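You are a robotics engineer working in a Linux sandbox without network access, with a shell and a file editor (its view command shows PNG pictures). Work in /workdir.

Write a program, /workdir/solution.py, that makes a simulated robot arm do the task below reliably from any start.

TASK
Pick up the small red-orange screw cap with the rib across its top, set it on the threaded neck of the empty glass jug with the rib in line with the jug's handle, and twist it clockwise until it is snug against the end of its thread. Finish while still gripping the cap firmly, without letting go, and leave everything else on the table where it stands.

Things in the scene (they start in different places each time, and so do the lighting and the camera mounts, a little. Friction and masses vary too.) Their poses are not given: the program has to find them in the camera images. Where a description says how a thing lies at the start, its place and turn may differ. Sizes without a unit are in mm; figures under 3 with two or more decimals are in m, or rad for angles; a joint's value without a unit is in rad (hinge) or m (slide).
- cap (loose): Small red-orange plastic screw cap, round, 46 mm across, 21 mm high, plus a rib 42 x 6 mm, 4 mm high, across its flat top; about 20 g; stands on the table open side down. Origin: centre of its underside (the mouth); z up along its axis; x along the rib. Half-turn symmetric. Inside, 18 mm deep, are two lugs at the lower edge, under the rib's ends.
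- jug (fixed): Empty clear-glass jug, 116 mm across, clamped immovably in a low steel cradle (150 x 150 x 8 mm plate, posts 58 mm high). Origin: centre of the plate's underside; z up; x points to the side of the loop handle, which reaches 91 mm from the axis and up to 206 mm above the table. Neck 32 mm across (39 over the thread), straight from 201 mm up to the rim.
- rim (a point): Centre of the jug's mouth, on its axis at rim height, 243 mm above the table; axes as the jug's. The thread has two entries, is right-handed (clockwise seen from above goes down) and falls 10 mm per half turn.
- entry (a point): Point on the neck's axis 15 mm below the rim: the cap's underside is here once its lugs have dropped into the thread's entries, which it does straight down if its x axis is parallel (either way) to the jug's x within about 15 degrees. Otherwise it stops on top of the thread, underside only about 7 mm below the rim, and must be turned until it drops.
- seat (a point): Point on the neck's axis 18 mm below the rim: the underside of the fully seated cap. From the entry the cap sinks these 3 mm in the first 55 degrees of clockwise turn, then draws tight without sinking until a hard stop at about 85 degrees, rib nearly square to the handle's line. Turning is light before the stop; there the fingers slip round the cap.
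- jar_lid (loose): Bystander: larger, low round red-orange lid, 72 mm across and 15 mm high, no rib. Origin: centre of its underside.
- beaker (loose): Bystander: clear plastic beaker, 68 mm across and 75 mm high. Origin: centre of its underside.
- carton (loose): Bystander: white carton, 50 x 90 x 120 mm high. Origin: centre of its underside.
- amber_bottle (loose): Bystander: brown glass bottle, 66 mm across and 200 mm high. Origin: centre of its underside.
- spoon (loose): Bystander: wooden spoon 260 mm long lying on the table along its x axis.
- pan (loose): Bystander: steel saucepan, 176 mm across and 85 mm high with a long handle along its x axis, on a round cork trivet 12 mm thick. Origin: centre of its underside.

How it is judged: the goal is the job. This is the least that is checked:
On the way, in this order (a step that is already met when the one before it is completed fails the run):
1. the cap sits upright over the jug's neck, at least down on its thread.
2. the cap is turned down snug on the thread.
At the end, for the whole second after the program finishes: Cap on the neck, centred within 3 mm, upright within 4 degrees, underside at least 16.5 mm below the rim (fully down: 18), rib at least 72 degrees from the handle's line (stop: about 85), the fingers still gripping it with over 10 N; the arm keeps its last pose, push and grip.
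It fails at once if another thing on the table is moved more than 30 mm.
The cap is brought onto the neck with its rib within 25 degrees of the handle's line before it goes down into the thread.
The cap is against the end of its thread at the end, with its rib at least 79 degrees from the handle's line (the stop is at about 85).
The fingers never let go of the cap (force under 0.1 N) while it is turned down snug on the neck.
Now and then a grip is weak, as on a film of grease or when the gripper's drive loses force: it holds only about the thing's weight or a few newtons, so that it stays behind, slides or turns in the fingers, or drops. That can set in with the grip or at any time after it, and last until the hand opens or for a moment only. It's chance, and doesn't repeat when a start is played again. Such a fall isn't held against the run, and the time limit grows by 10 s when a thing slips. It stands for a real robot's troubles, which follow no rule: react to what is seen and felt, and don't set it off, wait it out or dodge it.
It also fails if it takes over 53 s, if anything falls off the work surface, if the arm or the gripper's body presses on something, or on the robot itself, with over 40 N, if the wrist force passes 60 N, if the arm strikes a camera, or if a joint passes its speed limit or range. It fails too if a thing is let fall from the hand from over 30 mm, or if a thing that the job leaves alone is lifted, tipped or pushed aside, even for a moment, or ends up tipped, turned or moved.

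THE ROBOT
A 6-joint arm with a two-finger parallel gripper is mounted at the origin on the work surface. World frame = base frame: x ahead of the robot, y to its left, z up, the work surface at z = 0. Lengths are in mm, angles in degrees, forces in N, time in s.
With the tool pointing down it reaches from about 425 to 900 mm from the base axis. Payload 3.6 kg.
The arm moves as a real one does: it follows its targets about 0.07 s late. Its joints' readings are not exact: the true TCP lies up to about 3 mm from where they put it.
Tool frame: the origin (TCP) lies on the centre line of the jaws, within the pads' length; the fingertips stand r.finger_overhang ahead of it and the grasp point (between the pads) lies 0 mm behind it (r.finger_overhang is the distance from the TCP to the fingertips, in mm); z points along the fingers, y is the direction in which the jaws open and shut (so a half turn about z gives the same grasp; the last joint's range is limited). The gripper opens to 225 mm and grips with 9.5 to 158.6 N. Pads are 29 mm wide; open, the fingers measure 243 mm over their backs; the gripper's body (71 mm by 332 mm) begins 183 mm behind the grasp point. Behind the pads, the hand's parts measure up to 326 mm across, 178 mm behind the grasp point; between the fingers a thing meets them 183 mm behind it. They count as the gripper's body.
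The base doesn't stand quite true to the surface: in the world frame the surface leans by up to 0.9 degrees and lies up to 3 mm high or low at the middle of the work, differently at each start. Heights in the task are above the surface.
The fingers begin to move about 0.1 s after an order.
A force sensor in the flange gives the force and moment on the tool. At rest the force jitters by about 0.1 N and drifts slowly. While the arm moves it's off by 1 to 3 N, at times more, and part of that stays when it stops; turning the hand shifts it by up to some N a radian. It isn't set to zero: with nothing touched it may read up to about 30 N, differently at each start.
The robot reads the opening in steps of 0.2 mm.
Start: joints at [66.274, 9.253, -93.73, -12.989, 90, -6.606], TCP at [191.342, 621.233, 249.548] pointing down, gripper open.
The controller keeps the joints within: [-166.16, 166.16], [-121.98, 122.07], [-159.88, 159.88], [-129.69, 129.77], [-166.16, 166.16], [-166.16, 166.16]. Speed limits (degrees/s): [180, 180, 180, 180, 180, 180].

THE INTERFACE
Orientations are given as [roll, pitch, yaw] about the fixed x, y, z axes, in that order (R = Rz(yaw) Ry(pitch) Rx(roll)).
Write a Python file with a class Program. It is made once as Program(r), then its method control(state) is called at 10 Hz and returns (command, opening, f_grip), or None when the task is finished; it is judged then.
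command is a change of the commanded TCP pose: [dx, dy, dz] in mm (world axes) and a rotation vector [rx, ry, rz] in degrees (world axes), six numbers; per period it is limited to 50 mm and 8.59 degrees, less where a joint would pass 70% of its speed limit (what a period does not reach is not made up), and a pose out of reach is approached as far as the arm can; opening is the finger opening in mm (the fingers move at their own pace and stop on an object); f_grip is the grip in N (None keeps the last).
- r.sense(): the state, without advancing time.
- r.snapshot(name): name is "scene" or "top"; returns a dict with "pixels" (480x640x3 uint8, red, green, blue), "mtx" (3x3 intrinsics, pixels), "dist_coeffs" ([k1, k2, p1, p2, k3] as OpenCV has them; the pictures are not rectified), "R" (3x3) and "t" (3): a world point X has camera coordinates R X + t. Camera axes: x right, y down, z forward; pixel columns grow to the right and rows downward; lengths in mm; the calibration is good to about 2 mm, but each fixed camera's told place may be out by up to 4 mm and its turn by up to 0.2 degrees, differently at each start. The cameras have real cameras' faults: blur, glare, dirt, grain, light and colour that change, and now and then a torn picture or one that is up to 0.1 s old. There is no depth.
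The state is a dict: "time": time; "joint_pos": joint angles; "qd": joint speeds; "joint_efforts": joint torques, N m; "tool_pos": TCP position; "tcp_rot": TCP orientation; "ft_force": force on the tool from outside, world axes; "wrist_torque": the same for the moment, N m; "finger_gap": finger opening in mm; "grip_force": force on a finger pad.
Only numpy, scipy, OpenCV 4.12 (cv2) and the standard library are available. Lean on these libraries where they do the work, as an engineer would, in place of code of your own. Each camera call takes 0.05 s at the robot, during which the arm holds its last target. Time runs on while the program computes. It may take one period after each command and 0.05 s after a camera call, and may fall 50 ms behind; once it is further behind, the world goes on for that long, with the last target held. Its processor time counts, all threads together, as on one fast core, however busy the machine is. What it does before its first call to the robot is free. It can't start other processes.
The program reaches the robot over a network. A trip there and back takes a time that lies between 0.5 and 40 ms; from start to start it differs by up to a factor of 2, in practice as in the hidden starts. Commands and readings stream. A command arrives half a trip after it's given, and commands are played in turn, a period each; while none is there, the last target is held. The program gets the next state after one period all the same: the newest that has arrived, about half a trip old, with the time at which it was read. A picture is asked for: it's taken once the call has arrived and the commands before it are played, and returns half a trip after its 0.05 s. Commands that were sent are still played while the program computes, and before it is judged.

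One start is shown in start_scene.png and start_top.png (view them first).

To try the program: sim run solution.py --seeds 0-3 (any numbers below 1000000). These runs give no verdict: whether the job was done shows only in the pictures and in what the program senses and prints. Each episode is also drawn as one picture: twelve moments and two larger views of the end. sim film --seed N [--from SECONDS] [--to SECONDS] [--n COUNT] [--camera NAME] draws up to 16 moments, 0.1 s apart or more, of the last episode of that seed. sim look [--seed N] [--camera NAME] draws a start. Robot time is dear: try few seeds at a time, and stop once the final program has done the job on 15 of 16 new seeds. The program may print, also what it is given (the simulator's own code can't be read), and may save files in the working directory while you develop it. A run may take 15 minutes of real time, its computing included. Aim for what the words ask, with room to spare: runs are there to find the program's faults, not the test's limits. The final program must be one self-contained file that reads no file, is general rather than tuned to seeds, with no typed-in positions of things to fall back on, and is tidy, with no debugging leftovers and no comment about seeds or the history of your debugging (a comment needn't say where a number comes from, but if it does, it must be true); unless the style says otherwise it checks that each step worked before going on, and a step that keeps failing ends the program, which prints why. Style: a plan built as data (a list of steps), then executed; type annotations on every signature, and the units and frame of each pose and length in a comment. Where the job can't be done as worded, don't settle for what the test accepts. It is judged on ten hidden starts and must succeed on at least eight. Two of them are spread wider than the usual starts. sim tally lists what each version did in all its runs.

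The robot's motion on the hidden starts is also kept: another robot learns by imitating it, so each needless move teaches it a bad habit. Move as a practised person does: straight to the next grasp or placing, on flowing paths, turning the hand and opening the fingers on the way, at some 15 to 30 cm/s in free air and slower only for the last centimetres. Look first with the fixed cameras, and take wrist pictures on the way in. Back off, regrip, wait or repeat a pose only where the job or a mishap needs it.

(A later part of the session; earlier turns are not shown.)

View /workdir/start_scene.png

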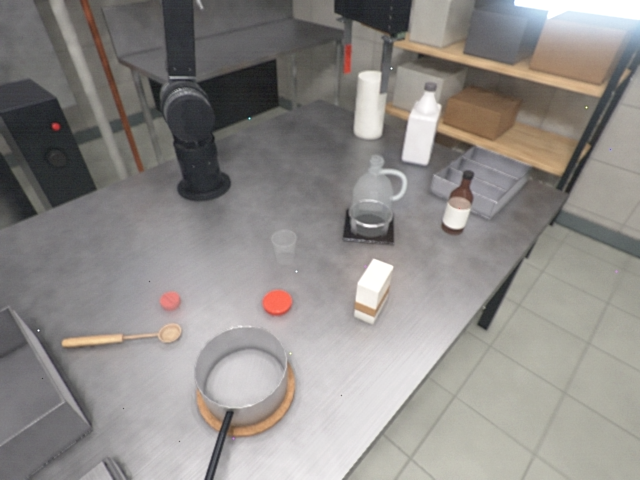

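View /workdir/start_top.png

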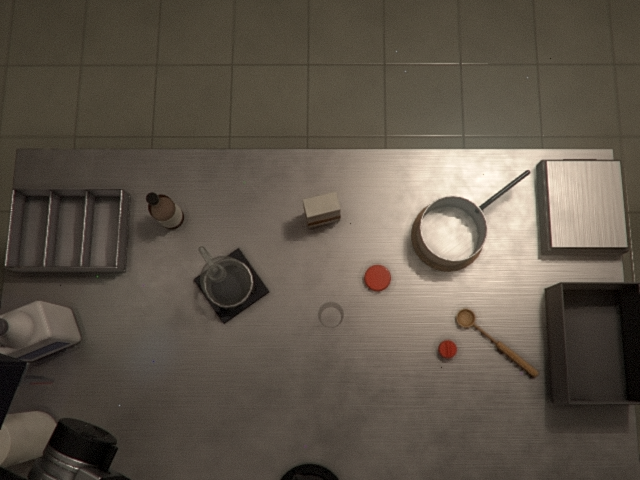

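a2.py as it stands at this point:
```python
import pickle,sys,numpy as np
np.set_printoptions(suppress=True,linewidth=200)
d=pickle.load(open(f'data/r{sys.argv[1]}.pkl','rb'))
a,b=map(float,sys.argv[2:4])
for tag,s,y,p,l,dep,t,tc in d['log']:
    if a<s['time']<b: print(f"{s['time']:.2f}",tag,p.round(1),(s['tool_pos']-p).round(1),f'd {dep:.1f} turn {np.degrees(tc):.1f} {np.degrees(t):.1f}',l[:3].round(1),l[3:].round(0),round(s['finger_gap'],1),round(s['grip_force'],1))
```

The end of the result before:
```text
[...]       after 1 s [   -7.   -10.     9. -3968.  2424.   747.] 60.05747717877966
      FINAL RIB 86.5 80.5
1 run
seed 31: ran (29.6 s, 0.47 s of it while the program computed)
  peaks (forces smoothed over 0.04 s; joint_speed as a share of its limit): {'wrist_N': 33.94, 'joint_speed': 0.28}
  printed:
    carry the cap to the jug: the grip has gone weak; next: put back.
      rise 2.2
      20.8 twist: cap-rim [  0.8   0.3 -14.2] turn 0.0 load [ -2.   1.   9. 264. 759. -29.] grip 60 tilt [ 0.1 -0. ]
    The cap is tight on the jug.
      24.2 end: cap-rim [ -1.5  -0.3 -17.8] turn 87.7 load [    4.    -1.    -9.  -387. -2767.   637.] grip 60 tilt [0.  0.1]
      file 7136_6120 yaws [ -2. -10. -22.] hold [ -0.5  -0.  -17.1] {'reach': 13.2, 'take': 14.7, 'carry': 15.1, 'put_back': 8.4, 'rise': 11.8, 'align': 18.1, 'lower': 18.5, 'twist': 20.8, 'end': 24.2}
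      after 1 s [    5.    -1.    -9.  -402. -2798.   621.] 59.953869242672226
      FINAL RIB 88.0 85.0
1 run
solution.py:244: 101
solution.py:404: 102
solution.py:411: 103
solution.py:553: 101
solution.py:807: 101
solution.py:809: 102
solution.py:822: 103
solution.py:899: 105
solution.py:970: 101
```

```bash
cd /workdir && python3 a2.py 5003_42443 4.5 12 | cut -c1-150; python3 a2.py 5003_42443 14 27 | cut -c1-150
```

```text
4.55 reach [475.4 -34.4  18.6] [ 2.2 -0.7 18.7] d 202.2 turn 34.0 34.1 [ 0.1 -0.5  1.4] [ 15. -43.  19.] 71.9 0.0
4.65 reach [475.4 -34.4  15.6] [ 2.5 -0.7 14.7] d 209.2 turn 34.0 34.1 [-0.5  0.2  2.8] [ 11. -13.  -6.] 71.9 0.0
4.75 reach [475.4 -34.4  15.6] [ 2.6 -0.8  8.3] d 215.6 turn 34.0 34.0 [-0.5  0.   1.6] [  9. -41.  -5.] 71.9 0.0
4.85 take [475.4 -34.4  15.6] [ 2.  -0.6  4. ] d 219.9 turn 34.0 34.0 [ 0.3 -0.4  1. ] [ 13. -28.  13.] 71.9 0.0
4.95 take [475.4 -34.4  15.6] [ 1.2 -0.4  2.3] d 221.6 turn 34.0 34.0 [-0.1 -0.3  2.6] [ 12. -18.  23.] 71.9 0.0
5.05 take [475.4 -34.4  15.6] [ 0.8 -0.3  1.6] d 222.3 turn 34.0 34.0 [ 0.1 -0.3  2.3] [-15. -48.  -5.] 68.4 0.0
5.15 take [475.4 -34.4  15.6] [ 0.4 -0.2  1.1] d 222.8 turn 34.0 34.0 [ 0.2 -0.8  2.3] [-21. -49.   7.] 56.4 0.0
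5.25 carry [475.4 -34.4  18.7] [ 0.3 -0.2 -2.2] d 240.9 turn 34.0 34.0 [-0.4 -0.4  5.1] [63. 61. 17.] 45.2 60.1
5.52 carry [475.4 -34.4  27.5] [  0.4  -0.2 -11.1] d 240.9 turn 34.0 34.0 [-0.3 -0.3  6.3] [84. 71.  9.] 45.2 60.0
5.62 carry [475.4 -34.4  42.3] [ -1.7   0.5 -25.6] d 240.7 turn 34.0 34.0 [ 1.6 -0.7  0.8] [ -34. -283.    0.] 45.2 5.0
5.72 carry [475.5 -34.3  63. ] [ -5.7   1.3 -40.9] d 235.2 turn 34.0 34.0 [-0.7  0.2 -0.7] [ 18.  30. -14.] 45.2 5.0
5.82 put_back [475.5 -34.2  73.8] [ -5.6   1.2 -37.6] d 221.2 turn 34.0 34.0 [-0.7  0.  -0.3] [ 16. -78.  -4.] 45.2 5.0
5.92 put_back [475.5 -34.2  74.5] [ -4.8   1.  -19.4] d 202.3 turn 34.0 34.0 [-0.4  0.6  5.3] [  -5. -105.   -8.] 45.2 5.0
6.02 put_back [475.5 -34.2  71.6] [-4.   0.9 -4.3] d 190.1 turn 34.0 34.0 [-0.5 -0.4  6.2] [ -9. -91. -10.] 45.2 5.0
6.12 put_back [475.5 -34.3  63.1] [-3.5  0.8  7.1] d 187.1 turn 34.0 34.0 [ 0.6 -0.9  3.9] [ -11. -228.   11.] 45.2 5.0
6.22 put_back [475.6 -34.4  49.7] [-2.6  0.7 20.6] d 187.1 turn 34.0 34.0 [-2.7 -1.   2. ] [ 34. 293.  25.] 45.2 5.0
6.32 put_back [475.7 -34.5  39.7] [ 3.  -0.6 27.5] d 190.1 turn 34.0 34.0 [ 1.2 -1.2  5.7] [ -46. -192.   19.] 45.2 5.0
6.42 put_back [475.7 -34.5  34.8] [ 3.3 -0.6 20.4] d 202.2 turn 34.0 34.0 [-0.2  0.1  0.2] [ 20. -40.  -9.] 45.2 5.0
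6.52 put_back [475.7 -34.5  30.9] [ 2.9 -0.5 13.7] d 212.7 turn 34.0 34.0 [-0.2  0.2  0.6] [19. -8. 11.] 45.2 5.0
6.62 put_back [475.7 -34.6  27. ] [ 2.7 -0.4 11.6] d 218.7 turn 34.0 34.0 [ 0.1 -0.5  1.3] [  9. -58.  20.] 45.2 5.0
6.72 put_back [475.7 -34.6  23.1] [ 2.  -0.2 10.6] d 223.6 turn 34.0 34.0 [ 0.4 -0.8  2.2] [  4. -32.  20.] 45.2 5.0
6.82 put_back [475.8 -34.6  19.4] [1.3 0.  9.6] d 228.4 turn 34.0 34.0 [-0.  -0.8  2.8] [  8. -12.   3.] 45.9 5.0
6.92 put_back [475.8 -34.6  17.4] [0.8 0.1 7.1] d 232.8 turn 34.0 34.0 [-0.7 -0.5  1.7] [  8. -40.   7.] 45.9 5.0
7.02 put_back [475.8 -34.6  17.4] [0.4 0.2 3.1] d 236.8 turn 34.0 34.0 [-0.5 -0.3  1.8] [  2. -42.   2.] 45.9 5.0
7.12 put_back [475.8 -34.6  17.4] [0.2 0.3 0.8] d 239.1 turn 34.0 34.0 [-0.1  0.   1.8] [  0. -33.   7.] 45.9 5.0
7.22 put_back [475.8 -34.6  17.4] [0.2 0.3 0.5] d 239.4 turn 34.0 34.0 [-0.2  0.3  2.7] [ 27.  -7. -14.] 45.9 5.0
7.32 put_back [475.8 -34.6  17.4] [0.2 0.3 0.5] d 239.4 turn 34.0 34.0 [-0.   0.1  2.8] [27. -2. -1.] 45.9 16.0
7.42 put_back [475.8 -34.6  17.4] [0.2 0.3 0.5] d 239.4 turn 34.0 34.0 [-0.1  0.3  2.4] [ 20. -18. -10.] 49.5 0.0
7.52 rise [475.8 -34.6  20. ] [ 0.2  0.3 -2. ] d 239.4 turn 34.0 34.0 [0.  0.2 2.5] [ 11. -41.  -8.] 58.3 0.0
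7.62 rise [475.8 -34.6  27.4] [ 0.2  0.3 -9.4] d 239.4 turn 34.0 34.0 [0.1 0.2 2.4] [-16. -37.  -3.] 59.8 0.0
7.72 rise [475.8 -34.6  39.9] [ -1.2   0.6 -21.5] d 239.0 turn 34.0 34.0 [ 1.9 -0.7  1.3] [  -7. -281.   22.] 63.8 0.0
7.82 rise [475.8 -34.6  57.3] [ -5.1   1.5 -34.5] d 234.6 turn 34.0 34.0 [-0.6  0.1 -1.1] [49.  7.  5.] 70.7 0.0
7.92 rise [475.8 -34.6  79.7] [ -4.9   1.5 -45.1] d 222.7 turn 34.0 34.0 [-0.2  0.4  0.2] [  4. -73.  -6.] 71.9 0.0
8.02 rise [475.8 -34.6 102.1] [ -4.6   1.4 -50.6] d 205.8 turn 34.0 34.0 [-0.6 -0.3  0.3] [ 12. -76. -13.] 71.9 0.0
8.12 rise [475.8 -34.6 119.6] [ -4.1   1.3 -46.6] d 184.4 turn 34.0 34.0 [-0.5 -0.5  3. ] [  6. -58.  17.] 71.9 0.0
8.22 rise [475.8 -34.6 132. ] [ -3.5   1.2 -36.9] d 162.3 turn 34.0 34.0 [-0.4 -1.   4.7] [  9. -69.  13.] 71.9 0.0
8.32 rise [475.8 -34.6 139.4] [ -3.2   1.1 -26.3] d 144.2 turn 34.0 34.0 [-0.2 -0.8  4.8] [ -4. -63. -13.] 71.9 0.0
8.42 rise [475.8 -34.6 142. ] [ -3.1   1.  -16.1] d 131.4 turn 34.0 34.0 [ 0.3 -0.4  4.4] [ 15. -60.  19.] 71.9 0.0
8.52 rise [475.8 -34.6 142. ] [-3.   1.  -8.2] d 123.5 turn 34.0 34.0 [-0.6 -0.   3.3] [  1. -53.  10.] 71.9 0.0
8.62 rise [475.8 -34.6 142. ] [-2.2  0.8 -3.8] d 119.1 turn 34.0 34.0 [-0.5 -0.3  3. ] [ 19. -80.  12.] 71.9 0.0
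8.72 rise [475.8 -34.6 142. ] [-1.4  0.6 -2. ] d 117.4 turn 34.0 34.0 [-0.1 -0.3  1.9] [ 13. -95.  -6.] 71.9 0.0
8.82 rise [475.8 -34.6 142. ] [-0.9  0.5 -1.1] d 116.4 turn 34.0 34.0 [-0.2 -0.4  2. ] [  0. -81.  -5.] 71.9 0.0
8.92 reach [475.8 -34.7 139.1] [-0.5  0.5  2.5] d 115.0 turn 35.5 35.5 [0. 0. 0.] [0. 0. 0.] 71.9 0.0
9.37 reach [476.  -34.9 130.6] [-0.2  0.6 11.8] d 114.9 turn 35.5 35.5 [0. 0. 0.] [0. 0. 0.] 71.9 0.0
9.47 reach [476.3 -35.3 116.4] [ 1.   0.6 26.5] d 114.4 turn 35.5 35.5 [0. 0. 0.] [0. 0. 0.] 71.9 0.0
9.57 reach [476.7 -35.8  96.5] [ 3.3  0.5 40.7] d 120.1 turn 35.5 35.5 [0. 0. 0.] [0. 0. 0.] 71.9 0.0
9.67 reach [477.2 -36.4  72.7] [ 3.   1.1 50.4] d 134.3 turn 35.5 35.5 [0. 0. 0.] [0. 0. 0.] 71.9 0.0
9.77 reach [477.5 -36.9  53.4] [ 3.3  1.2 50.1] d 153.8 turn 35.5 35.5 [0. 0. 0.] [0. 0. 0.] 71.9 0.0
9.87 reach [477.8 -37.3  39.8] [ 3.5  0.9 40.6] d 177.0 turn 35.5 35.5 [0. 0. 0.] [0. 0. 0.] 71.9 0.0
9.97 reach [478.  -37.5  31.6] [ 3.4  0.7 28.7] d 197.0 turn 35.5 35.6 [0. 0. 0.] [0. 0. 0.] 71.9 0.0
10.07 reach [478.1 -37.7  24.8] [ 3.4  0.5 21.2] d 211.4 turn 35.5 35.5 [ 0.1 -1.1  0.3] [-10.  10.  18.] 71.9 0.0
10.17 reach [478.2 -37.9  18.2] [ 3.6  0.4 18.8] d 220.4 turn 35.5 35.6 [-0.1 -1.   2.5] [-4. 10.  8.] 71.9 0.0
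10.27 reach [478.3 -37.9  15.3] [ 4.   0.2 14.8] d 227.3 turn 35.5 35.5 [ 0.1 -0.6  3.3] [-5. 11. 11.] 71.9 0.0
10.37 reach [478.3 -37.9  15.3] [4.1 0.  8.4] d 233.7 turn 35.5 35.5 [ 0.3 -1.2  1.9] [ -8. -47.   9.] 71.9 0.0
10.47 take [478.3 -37.9  15.3] [3.  0.1 3.9] d 238.2 turn 35.5 35.5 [ 0.2 -0.9  1.9] [-19.  16.   4.] 71.9 0.0
10.57 take [478.3 -37.9  15.3] [1.9 0.2 2.3] d 239.8 turn 35.5 35.5 [-0.2 -0.8  3.1] [-8.  8.  1.] 71.9 0.0
10.67 take [478.3 -37.9  15.3] [1.2 0.2 1.6] d 240.5 turn 35.5 35.5 [-0.2 -1.2  2.8] [-27. -33.   8.] 68.4 0.0
10.77 take [478.3 -37.9  15.3] [0.7 0.2 1.1] d 241.0 turn 35.5 35.5 [ 0.1 -1.3  1.8] [-18. -42.  -2.] 56.4 0.0
10.87 carry [478.3 -37.9  18.3] [ 0.5  0.2 -2.2] d 240.9 turn 35.5 35.5 [-0.1 -0.8  5.2] [86. 56. 11.] 45.2 60.1
11.12 carry [478.3 -37.9  27.2] [  0.3   0.2 -11.3] d 241.0 turn 35.5 35.5 [ 0.2 -1.2  2.6] [-11. -53.  14.] 45.6 2.3
11.22 carry [478.3 -37.9  42.1] [ -1.8   0.7 -25.9] d 240.7 turn 35.5 35.5 [ 2.5 -1.6  1.5] [ -35. -277.   45.] 45.9 0.7
11.32 carry [478.3 -37.8  63. ] [ -5.5   1.4 -41. ] d 235.0 turn 35.5 35.5 [-0.1 -0.5 -0.6] [34. 25. 23.] 45.9 0.7
11.43 rise [478.3 -37.7  73.9] [ -5.3   1.3 -37.8] d 220.9 turn 35.5 35.5 [-0.5 -0.9  0.7] [ 11. -67.  12.] 37.0 0.0
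11.53 rise [478.3 -37.7  74.8] [ -4.6   1.2 -19.6] d 201.8 turn 35.5 35.5 [-0.5 -1.2  6.1] [ -0. -73.  32.] 10.3 0.0
11.62 rise [478.3 -37.7  77.7] [ -3.7   1.  -10.1] d 189.4 turn 35.5 35.5 [0.3 0.1 7.4] [ 15. -57. -10.] 8.1 0.0
11.72 rise [478.3 -37.7  85.8] [ -3.4   0.9 -14.8] d 185.9 turn 35.5 35.5 [ 0.8 -0.2  2.3] [23. -8. 15.] 20.1 0.0
11.82 rise [478.3 -37.7  99.5] [ -2.7   0.7 -24.6] d 182.0 turn 35.5 35.5 [-0.4 -0.1  0.4] [ 34. -72.  16.] 33.2 0.0
11.93 rise [478.3 -37.7 117.3] [ -1.9   0.5 -33.6] d 173.3 turn 35.5 35.5 [-0.3 -0.4  0.4] [ 26. -55.  17.] 46.8 0.0
14.07 reach [472.7 -36.8  15.3] [ 4.  -0.5 14.8] d 226.9 turn 17.5 17.6 [ 0.1 -0.6  2.2] [  3. -33. -37.] 71.9 0.0
14.18 reach [472.7 -36.8  15.3] [ 4.  -0.5  8.4] d 233.3 turn 17.5 17.6 [ 0.5 -0.6  2.2] [-27. -67. -27.] 71.9 0.0
14.28 take [472.7 -36.8  15.3] [ 3.  -0.2  4. ] d 237.7 turn 17.5 17.5 [ 0.4 -1.   1.5] [  8. -38. -18.] 71.9 0.0
14.38 take [472.7 -36.8  15.3] [1.9 0.1 2.3] d 239.3 turn 17.5 17.5 [ 0.5 -0.3  2.8] [-17. -25. -26.] 71.9 0.0
14.47 take [472.7 -36.8  15.3] [1.2 0.2 1.7] d 240.0 turn 17.5 17.5 [ 0.7 -0.6  3. ] [-47. -35. -37.] 68.4 0.0
14.57 take [472.7 -36.8  15.3] [0.8 0.3 1.2] d 240.5 turn 17.5 17.5 [ 0.5 -0.5  3.1] [-37. -43. -33.] 56.4 0.0
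14.68 carry [472.7 -36.8  18.4] [ 0.5  0.4 -2.2] d 240.9 turn 17.5 17.5 [0.3 0.3 6.2] [-26. 150. -30.] 45.2 60.1
14.95 carry [472.7 -36.8  27.2] [  0.6   0.4 -11. ] d 240.9 turn 17.5 17.5 [0.2 0.4 8.3] [ -6. 192. -26.] 45.2 60.0
15.05 carry [472.7 -36.8  42.1] [ -1.7   0.9 -25.7] d 240.7 turn 17.5 17.5 [ 1.9 -0.1  1.5] [ -42. -292.  -51.] 45.2 60.0
15.15 carry [472.7 -36.6  62.9] [ -5.6   1.7 -40.9] d 235.2 turn 17.5 17.5 [-0.3 -0.7 -0.7] [ 32.   1. -21.] 45.2 60.0
15.25 carry [472.8 -35.8  89.3] [ -5.6   0.8 -53.4] d 221.1 turn 17.5 17.5 [-0.5 -1.3  0.5] [ -1. -86. -33.] 45.2 60.0
15.35 carry [473.4 -32.1 116.9] [ -5.7  -2.9 -60.9] d 201.1 turn 17.5 17.5 [ 0.  -0.3  0.2] [ -9. -79. -21.] 45.2 60.0
15.45 carry [474.7 -22.3 142.8] [ -6.3 -12.9 -61.5] d 175.8 turn 17.1 17.5 [-1.2 -0.7  0.4] [-248.  -61.  -57.] 45.2 60.0
15.55 carry [476.6  -5.7 165.1] [ -7.  -26.6 -56.5] d 148.5 turn 16.2 17.2 [-1.8 -2.9  3.3] [-315.  -43.  -28.] 45.2 60.0
15.65 carry [478.2  14.1 184.6] [ -6.9 -37.4 -50.1] d 122.5 turn 14.8 16.8 [-0.8 -2.5  3.7] [-346.  -49.  -50.] 45.2 60.0
15.75 carry [479.2  34.9 203.2] [ -5.7 -42.8 -46. ] d 99.9 turn 13.1 16.0 [-0.6 -1.5  2.9] [-187. -112.  -46.] 45.2 60.0
15.85 carry [479.2  55.9 221.5] [ -3.9 -44.7 -44.5] d 80.2 turn 11.1 14.6 [-0.  -1.5  2.9] [ -71. -140.  -22.] 45.2 60.0
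15.95 carry [478.4  77.  239.6] [ -1.9 -45.3 -44.3] d 61.8 turn 9.0 12.9 [ 0.6 -1.5  2. ] [ -47. -172.  -30.] 45.2 60.0
16.05 carry [476.5  98.4 257.4] [  0.4 -45.8 -43.9] d 43.6 turn 6.9 10.9 [-0.2 -0.7  1.6] [ -51. -197.  -55.] 45.2 60.0
16.15 carry [473.5 121.  273.3] [  3.  -47.3 -41.8] d 25.6 turn 4.8 8.9 [ 0.4 -0.6  2.7] [-112. -195.  -72.] 45.2 60.0
16.25 carry [468.8 146.  284. ] [  6.3 -50.9 -34.9] d 7.9 turn 3.1 6.8 [-0.2 -1.1  2.8] [-153. -237.  -92.] 45.2 60.0
16.35 carry [462.3 172.8 286.6] [ 10.3 -55.1 -21.5] d -8.0 turn 1.6 4.7 [ 0.3 -2.   4.6] [-211. -314.  -87.] 45.2 60.0
16.45 carry [454.3 199.2 283.5] [ 14.  -56.8  -6.4] d -20.0 turn 0.5 3.0 [ 0.5 -1.2  4.1] [-204. -349. -104.] 45.2 60.0
16.55 carry [446.6 221.2 279.3] [ 15.7 -52.4   3.6] d -25.8 turn 0.1 1.5 [ 1.  -0.1  6.2] [ -66. -414. -105.] 45.2 60.0
16.65 carry [440.3 237.5 275.9] [ 12.5 -43.2   4.8] d -23.6 turn 0.0 0.4 [-0.2  0.1 -0.8] [ 22. -36. -97.] 45.2 60.0
16.75 carry [435.7 249.  273.4] [ 11.5 -31.9   6.6] d -23.0 turn 0.0 -0.1 [-0.4  1.2  4.1] [ 130. -253. -118.] 45.2 60.0
16.85 carry [432.4 257.  271.7] [  8.9 -23.    5.7] d -20.3 turn 0.0 -0.3 [-1.   0.7  2.5] [  77. -166. -139.] 45.2 60.0
16.95 carry [431.2 259.7 271.1] [  5.3 -13.5   3.6] d -17.6 turn 0.0 -0.2 [-0.3  0.8  1.7] [   8. -187. -138.] 45.2 60.0
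17.05 carry [431.2 259.7 271.1] [ 1.9 -4.7  1.7] d -15.7 turn 0.0 -0.1 [-0.7  0.6  1.9] [  87. -130. -118.] 45.2 60.0
17.15 carry [431.2 259.7 271.1] [ 0.4 -0.9  0.8] d -14.8 turn 0.0 -0.1 [-0.4 -0.2  1.8] [  -3. -182. -141.] 45.2 60.0
17.25 align [431.2 259.7 268.9] [ 0.2 -0.1  2.8] d -14.5 turn 0.0 -0.0 [0. 0. 0.] [0. 0. 0.] 45.2 60.0
17.58 align [431.1 259.7 265.4] [0.3 0.3 6.1] d -14.2 turn 0.0 -0.0 [0.1 0.3 0.7] [ 7.  3. 17.] 45.2 60.0
17.68 align [431.1 259.7 263.2] [0.3 0.3 6.3] d -12.3 turn 0.0 -0.0 [0.5 0.1 1. ] [-15.  15.  16.] 45.2 60.0
17.78 lower [431.1 259.7 262. ] [0.1 0.3 4.2] d -9.0 turn 0.0 -0.0 [-0.  -0.  -1.1] [-4. -7. 10.] 45.2 60.0
17.88 lower [431.1 259.7 260.8] [-0.   0.2  2.9] d -6.5 turn 0.0 -0.0 [ 0.3  0.1 -0.7] [-1. 15. 28.] 45.2 60.0
17.98 lower [431.1 259.7 259.6] [0.1 0.3 2.9] d -5.3 turn 0.0 -0.0 [ 0.7  0.1 -0. ] [-3. 24. 24.] 45.2 60.0
18.08 lower [431.1 259.7 258.4] [0.1 0.3 2.9] d -4.1 turn 0.0 -0.0 [ 0.2 -0.1 -0.2] [ 6.  7. 21.] 45.2 60.0
18.18 lower [431.1 259.7 257.2] [0.1 0.3 3. ] d -3.0 turn 0.0 -0.0 [ 0.4  0.2 -0.2] [-12.  14.  23.] 45.2 60.0
18.28 lower [431.1 259.7 256. ] [0.1 0.3 3. ] d -1.8 turn 0.0 -0.0 [ 0.6 -0.1 -0.8] [ 7. 14. 15.] 45.2 60.0
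18.38 lower [431.1 259.7 254.8] [0.1 0.3 3. ] d -0.6 turn 0.0 -0.0 [ 0.1 -0.1 -0.8] [19. -3. 18.] 45.2 60.0
18.48 lower [431.1 259.7 253.6] [0.1 0.3 2.9] d 0.7 turn 0.0 -0.0 [-0.2  0.3 -0.2] [  8.  -0. -11.] 45.2 60.0
18.58 lower [431.1 259.7 252.4] [0.1 0.3 3. ] d 1.8 turn 0.0 -0.0 [ 0.3 -0.2 -0.3] [14.  1. 19.] 45.2 60.0
18.68 lower [431.1 259.7 251.3] [0.1 0.3 2.9] d 3.0 turn 0.0 -0.0 [0.1 0.8 0.2] [-18.   9.   4.] 45.2 60.0
18.78 lower [431.1 259.7 250.1] [0.1 0.3 2.9] d 4.2 turn 0.0 -0.0 [-0.   0.5 -0.3] [-8.  4. -2.] 45.2 60.0
18.88 lower [431.1 259.7 248.9] [0.1 0.3 2.9] d 5.4 turn 0.0 -0.0 [ 0.1  0.1 -0. ] [-14.  22.  10.] 45.2 60.0
18.98 lower [431.1 259.7 247.7] [0.1 0.3 2.9] d 6.6 turn 0.0 -0.0 [ 0.2 -0.3  0.1] [ 4.  3. 26.] 45.2 60.0
19.08 lower [431.1 259.7 246.7] [0.2 0.3 2.8] d 7.7 turn 0.0 -0.0 [-0.   0.1  0.6] [ 18. 167.  11.] 45.2 60.0
19.18 lower [431.  259.7 245.9] [0.  0.3 2.3] d 9.1 turn 0.0 -0.0 [-1.3  1.3 -0.1] [395. 685.  14.] 45.2 60.0
19.28 lower [431.  259.7 245.6] [0.2 0.3 1.8] d 9.9 turn 0.0 -0.0 [-1.9  1.2  2.9] [623. 844.  37.] 45.2 60.0
19.38 lower [430.9 259.8 245.4] [0.5 0.4 1.5] d 10.3 turn 0.0 -0.0 [-1.7  1.4  5. ] [683. 833.  33.] 45.2 60.0
19.48 lower [430.9 259.8 245.2] [0.6 0.4 1.5] d 10.5 turn 0.0 -0.0 [-1.5  1.7  6. ] [660. 802.  23.] 45.2 60.0
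19.58 lower [430.9 259.9 245.1] [0.7 0.4 1.5] d 10.6 turn 0.0 -0.0 [-1.3  1.4  6.5] [534. 724.  24.] 45.2 60.0
19.68 lower [430.8 260.  244.5] [0.4 0.7 1.7] d 11.0 turn 0.0 -0.0 [-0.9  3.9  0.8] [1249.  435.   -2.] 45.2 60.0
19.78 lower [430.8 260.1 244.2] [-0.1  0.6  1.4] d 11.7 turn 0.0 -0.0 [-0.6  5.6  2.3] [1928.  463.    2.] 45.2 60.0
19.88 lower [430.8 260.3 243.9] [0.1 0.5 1.3] d 12.0 turn 0.0 -0.0 [-2.   4.3  3.8] [1749.  793.   13.] 45.2 60.0
19.98 lower [430.7 260.5 243.4] [0.2 0.5 1.6] d 12.2 turn 0.0 -0.0 [0.3 6.  0.8] [2191.   34.    1.] 45.2 60.0
20.08 lower [430.7 260.7 242.9] [0.2 0.5 1.7] d 12.6 turn 0.0 -0.0 [0.6 5.6 1.2] [2085. -153.   20.] 45.2 60.0
20.18 lower [430.7 260.9 242.4] [0.3 0.4 1.8] d 13.1 turn 0.0 -0.0 [1.6 6.1 1.1] [2027. -430.   -6.] 45.2 60.0
20.28 lower [430.7 261.1 241.9] [0.3 0.3 1.8] d 13.6 turn 0.0 -0.0 [1.2 5.7 0.6] [1919. -449.  -18.] 45.2 60.0
20.38 let_go [430.7 261.1 241.9] [0.1 0.1 1. ] d 14.4 turn 0.0 -0.0 [1.3 0.7 0.2] [  47. -121.   22.] 45.4 4.3
20.48 let_go [430.7 261.1 241.9] [-0.1  0.1  0.3] d 15.1 turn 0.0 -0.0 [ 0.8  0.5 -0.5] [ 26. -75.  15.] 45.6 1.7
20.58 let_go [430.7 261.1 241.9] [-0.1  0.1  0.2] d 15.1 turn 0.0 -0.0 [0.3 0.6 0.1] [ 5. 11. 17.] 49.5 0.0
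20.68 regrip [430.7 261.2 240.1] [-0.  0.  2.] d 15.1 turn 0.0 -0.0 [ 0.6  0.4 -0.1] [-13.   3.  19.] 58.3 0.0
21.06 regrip [430.7 261.2 238.4] [0.1 0.1 3.8] d 15.0 turn 0.0 -0.0 [ 0.  -0.4 -0.4] [-101.   76.   20.] 60.0 0.0
21.16 regrip [430.7 261.2 238.4] [-0.1  1.3  2.7] d 16.2 turn 0.0 0.0 [0.4 0.4 0.1] [38. 25. 28.] 60.0 0.0
21.26 regrip [430.7 261.2 238.4] [-0.3  1.3  0.8] d 18.0 turn 0.0 -0.0 [-0.   0.1 -0.5] [-7. -2. 11.] 60.0 0.0
21.36 regrip [430.7 261.2 238.4] [-0.2  0.8  0.4] d 18.4 turn 0.0 0.0 [0. 0. 0.] [0. 0. 0.] 60.0 0.0
21.46 regrip [430.7 261.2 238.4] [-0.1  0.6  0.5] d 18.4 turn 0.0 0.0 [ 0.   0.2 -0.3] [ 3.  9. 18.] 60.0 0.0
21.56 regrip [430.7 261.2 238.4] [0.  0.5 0.5] d 18.4 turn 0.0 -0.0 [-0.  -0.2 -0.4] [-16.   1.   3.] 56.2 0.0
21.66 regrip [430.7 261.4 238.5] [0.2 0.5 0.6] d 18.2 turn 0.0 -0.0 [2.5 3.8 1.2] [1476. -889.   26.] 45.9 16.4
21.76 regrip [430.8 261.4 238.5] [0.2 0.4 0.6] d 18.2 turn 0.0 -0.0 [ 2.1  3.1 -0.4] [1071. -588.   24.] 45.6 16.0
21.86 lower [430.8 261.5 237.4] [0.2 0.3 1.8] d 7.0 turn 0.0 -0.0 [ 2.3  3.  -0.4] [1071. -580.   23.] 45.6 16.0
21.96 lower [430.8 261.6 236.2] [0.2 0.2 2.9] d 7.0 turn 0.0 -0.0 [ 2.6  4.  -0.2] [1342. -727.   -5.] 44.9 60.0
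22.06 lower [430.8 261.6 236.2] [0.7 0.4 2.7] d 7.2 turn 0.0 -0.0 [-1.6 -0.2 10.8] [-138.  634.    4.] 44.9 60.0
22.16 lower [430.7 261.8 236.6] [1.3 0.5 2.3] d 7.2 turn 0.0 -0.0 [-9.1  0.2 22.5] [-307. 3591.   54.] 44.9 60.0
22.26 lower [430.8 261.4 237.2] [1.2 0.9 1.6] d 7.3 turn 0.0 -0.0 [-10.4  -0.   23.3] [-298. 3926.   35.] 44.9 60.0
22.36 lower [430.9 261.1 237.8] [1.1 1.3 1. ] d 7.3 turn 0.0 -0.0 [-10.5  -0.4  23.1] [-311. 3922.   30.] 44.9 60.0
22.46 lower [431.  260.7 238.4] [1.  1.6 0.4] d 7.3 turn 0.0 -0.0 [-10.4  -0.2  23.1] [-289. 3923.   38.] 44.9 60.0
22.56 lower [431.1 260.4 239. ] [ 0.9  2.  -0.2] d 7.3 turn 0.0 -0.0 [-10.5  -0.4  23.3] [-299. 3931.   34.] 44.9 60.0
22.66 lower [431.2 260.  239.6] [ 0.8  2.3 -0.8] d 7.2 turn 0.0 -0.0 [-10.5  -0.2  23.2] [-296. 3922.   25.] 44.9 60.0
22.76 lower [431.3 259.7 240.2] [ 0.7  2.6 -1.4] d 7.2 turn 0.0 -0.0 [-11.    0.8  23.1] [ 151. 4074.   33.] 44.9 60.0
22.86 lower [431.4 259.4 240.8] [ 0.6  2.9 -2. ] d 7.3 turn 0.0 -0.0 [-10.2   2.4  22.5] [ 704. 3878.   34.] 44.9 60.0
22.96 lower [431.4 259.2 241. ] [ 0.5  3.  -2.1] d 7.2 turn 0.0 -0.0 [-5.6  4.8 13.9] [1600. 2135.   16.] 44.9 60.0
23.06 lower [431.4 259.  241. ] [ 0.3  3.  -2.1] d 7.2 turn 0.0 -0.0 [-3.8  6.4  9.3] [2069. 1514.   18.] 44.9 60.0
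23.16 lower [431.4 258.8 241. ] [ 0.3  3.1 -2. ] d 7.2 turn 0.0 -0.0 [-3.3  7.3  7.6] [2399. 1309.   14.] 44.9 60.0
23.26 lower [431.4 258.6 240.9] [ 0.3  3.2 -1.9] d 7.1 turn 0.0 -0.0 [-3.5  8.   7.3] [2639. 1384.   12.] 44.9 60.0
23.36 lower [431.3 258.4 240.8] [ 0.3  3.4 -1.9] d 7.2 turn 0.0 -0.0 [-3.8  8.5  7.5] [2831. 1478.   -1.] 44.9 60.0
23.46 lower [431.3 258.2 240.8] [ 0.4  3.6 -1.8] d 7.1 turn 0.0 -0.0 [-3.5  8.4  7.3] [2824. 1376.   16.] 44.9 60.0
23.56 lower [431.2 258.1 240.7] [ 0.4  3.7 -1.7] d 7.2 turn 0.0 -0.0 [-3.4  8.5  7.3] [2883. 1339.    2.] 44.9 60.0
23.66 lower [431.2 257.9 240.6] [ 0.5  3.8 -1.6] d 7.1 turn 0.0 -0.0 [-3.3  9.   7.2] [3032. 1297.    9.] 44.9 60.0
23.76 lower [431.1 257.8 240.5] [ 0.5  4.  -1.6] d 7.2 turn 0.0 -0.0 [-3.9  9.   7.5] [3083. 1502.   18.] 44.9 60.0
23.86 lower [430.9 258.7 240.6] [ 0.8  3.1 -1.7] d 7.1 turn 0.0 -0.0 [-4.2  9.4  7.2] [3198. 1506.   -6.] 44.9 60.0
23.96 lower [430.6 259.5 240.7] [ 1.   2.2 -1.8] d 7.2 turn 0.0 -0.0 [-3.9  9.2  7.6] [3206. 1501.    3.] 44.9 60.0
24.06 lower [430.4 260.4 240.8] [ 1.2  1.3 -1.9] d 7.1 turn 0.0 -0.0 [-3.9  9.4  7.3] [3205. 1489.   -1.] 44.9 60.0
24.16 lower [430.2 261.3 240.9] [ 1.5  0.5 -2. ] d 7.1 turn 0.0 -0.0 [-4.   9.   7.3] [3195. 1496.    1.] 44.9 60.0
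24.26 lower [429.9 262.2 241. ] [ 1.7 -0.4 -2. ] d 7.1 turn 0.0 -0.0 [-3.9  8.4  7.4] [2882. 1392.   -1.] 44.9 60.0
24.36 lower [429.7 262.9 241.1] [ 1.9 -1.1 -2.2] d 7.2 turn 0.0 -0.1 [-3.1  4.8  7.9] [1682. 1122.   18.] 44.9 60.0
24.46 lower [429.6 263.5 241.2] [ 2.  -1.6 -2.2] d 7.1 turn 0.0 -0.0 [-1.8  2.6  7.2] [721. 722.  23.] 44.9 60.0
24.56 lower [429.5 264.  241.3] [ 2.1 -2.  -2.3] d 7.2 turn 0.0 -0.0 [-0.4  0.3  6.8] [ 40. 246.  11.] 44.9 60.0
24.66 lower [429.4 264.5 241.3] [ 2.1 -2.3 -2.3] d 7.1 turn 0.0 -0.0 [ 0.5 -0.6  6.4] [-282.   29.   26.] 44.9 60.0
24.76 lower [429.3 265.  241.3] [ 2.  -2.3 -2.4] d 7.2 turn 0.0 -0.0 [ 0.5 -0.4  6.2] [-266.   23.   14.] 44.9 60.0
24.86 lower [429.2 265.4 241.3] [ 2.  -2.5 -2.4] d 7.2 turn 0.0 -0.0 [ 0.9 -1.8  6.2] [-717.  -93.   37.] 44.9 60.0
24.96 lower [429.1 265.8 241.4] [ 2.  -2.8 -2.4] d 7.2 turn 0.0 -0.0 [ 1.7 -3.4  6.4] [-1222.  -180.    39.] 44.9 60.0
25.06 lower [429.1 266.1 241.4] [ 2.  -3.1 -2.5] d 7.2 turn 0.0 -0.0 [ 1.9 -4.4  6.8] [-1691.  -280.    46.] 44.9 60.0
25.16 lower [429.1 266.4 241.5] [ 2.  -3.3 -2.5] d 7.2 turn 0.0 -0.0 [ 1.9 -5.9  6.6] [-2075.  -358.    42.] 44.9 60.0
25.26 lower [429.  266.6 241.5] [ 2.  -3.6 -2.5] d 7.2 turn 0.0 -0.0 [ 2.3 -6.6  6.6] [-2413.  -439.    31.] 44.9 60.0
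25.36 lower [429.  266.8 241.5] [ 2.  -3.7 -2.6] d 7.2 turn 0.0 -0.0 [ 2.4 -7.1  6.9] [-2655.  -475.    40.] 44.9 60.0
25.46 lower [429.  267.  241.5] [ 2.1 -3.9 -2.6] d 7.2 turn 0.0 -0.0 [ 2.5 -7.5  6.7] [-2711.  -489.    43.] 44.9 60.0
25.56 lower [429.  267.2 241.6] [ 2.1 -4.1 -2.6] d 7.2 turn 0.0 -0.0 [ 2.5 -7.4  6.9] [-2717.  -483.    38.] 44.9 60.0
25.66 lower [429.  267.4 241.6] [ 2.1 -4.3 -2.7] d 7.2 turn 0.0 -0.0 [ 2.3 -7.6  6.8] [-2717.  -485.    35.] 44.9 60.0
25.76 lower [429.  267.6 241.7] [ 2.1 -4.5 -2.7] d 7.2 turn 0.0 0.0 [ 2.3 -7.3  7.2] [-2691.  -507.    32.] 44.9 60.0
25.86 lower [429.  267.7 241.7] [ 2.1 -4.7 -2.8] d 7.2 turn 0.0 0.0 [ 2.3 -7.1  7. ] [-2682.  -516.    44.] 44.9 60.0
25.96 lower [429.  267.9 241.8] [ 2.1 -4.9 -2.8] d 7.2 turn 0.0 0.1 [ 2.3 -6.8  7.1] [-2659.  -517.    33.] 44.9 60.0
26.06 twist [429.1 267.5 241.8] [ 1.9 -4.4 -2.9] d 15.0 turn 2.0 0.1 [ 3.2 -9.9  7.3] [-3597.  -922.    18.] 44.9 60.0
26.16 twist [428.7 267.1 241.4] [ 1.7 -2.9 -2.6] d 15.2 turn 4.5 0.2 [-14.1 -11.3   2. ] [-4246.  5263.   223.] 45.6 16.0
26.26 twist [428.3 266.5 241. ] [ 2.  -2.3 -2.2] d 15.2 turn 4.5 1.9 [-12.2 -15.7   5.4] [-5682.  4476.   348.] 45.6 16.1
26.36 twist [428.1 265.8 240.8] [ 2.3 -1.7 -1.9] d 15.1 turn 4.5 3.9 [-13.3 -19.    9.1] [-6928.  4993.   898.] 44.9 60.1
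26.46 twist [427.8 265.2 240.4] [ 2.6 -1.2 -1.6] d 15.1 turn 4.5 4.3 [-11.5 -16.5   6.5] [-5927.  4415.   762.] 44.9 60.1
26.56 end [427.8 265.2 240.4] [ 2.6 -1.2 -1.6] d 15.1 turn 4.5 4.4 [ -7.4 -12.5   6.9] [-4812.  3010.   737.] 44.9 60.0
```

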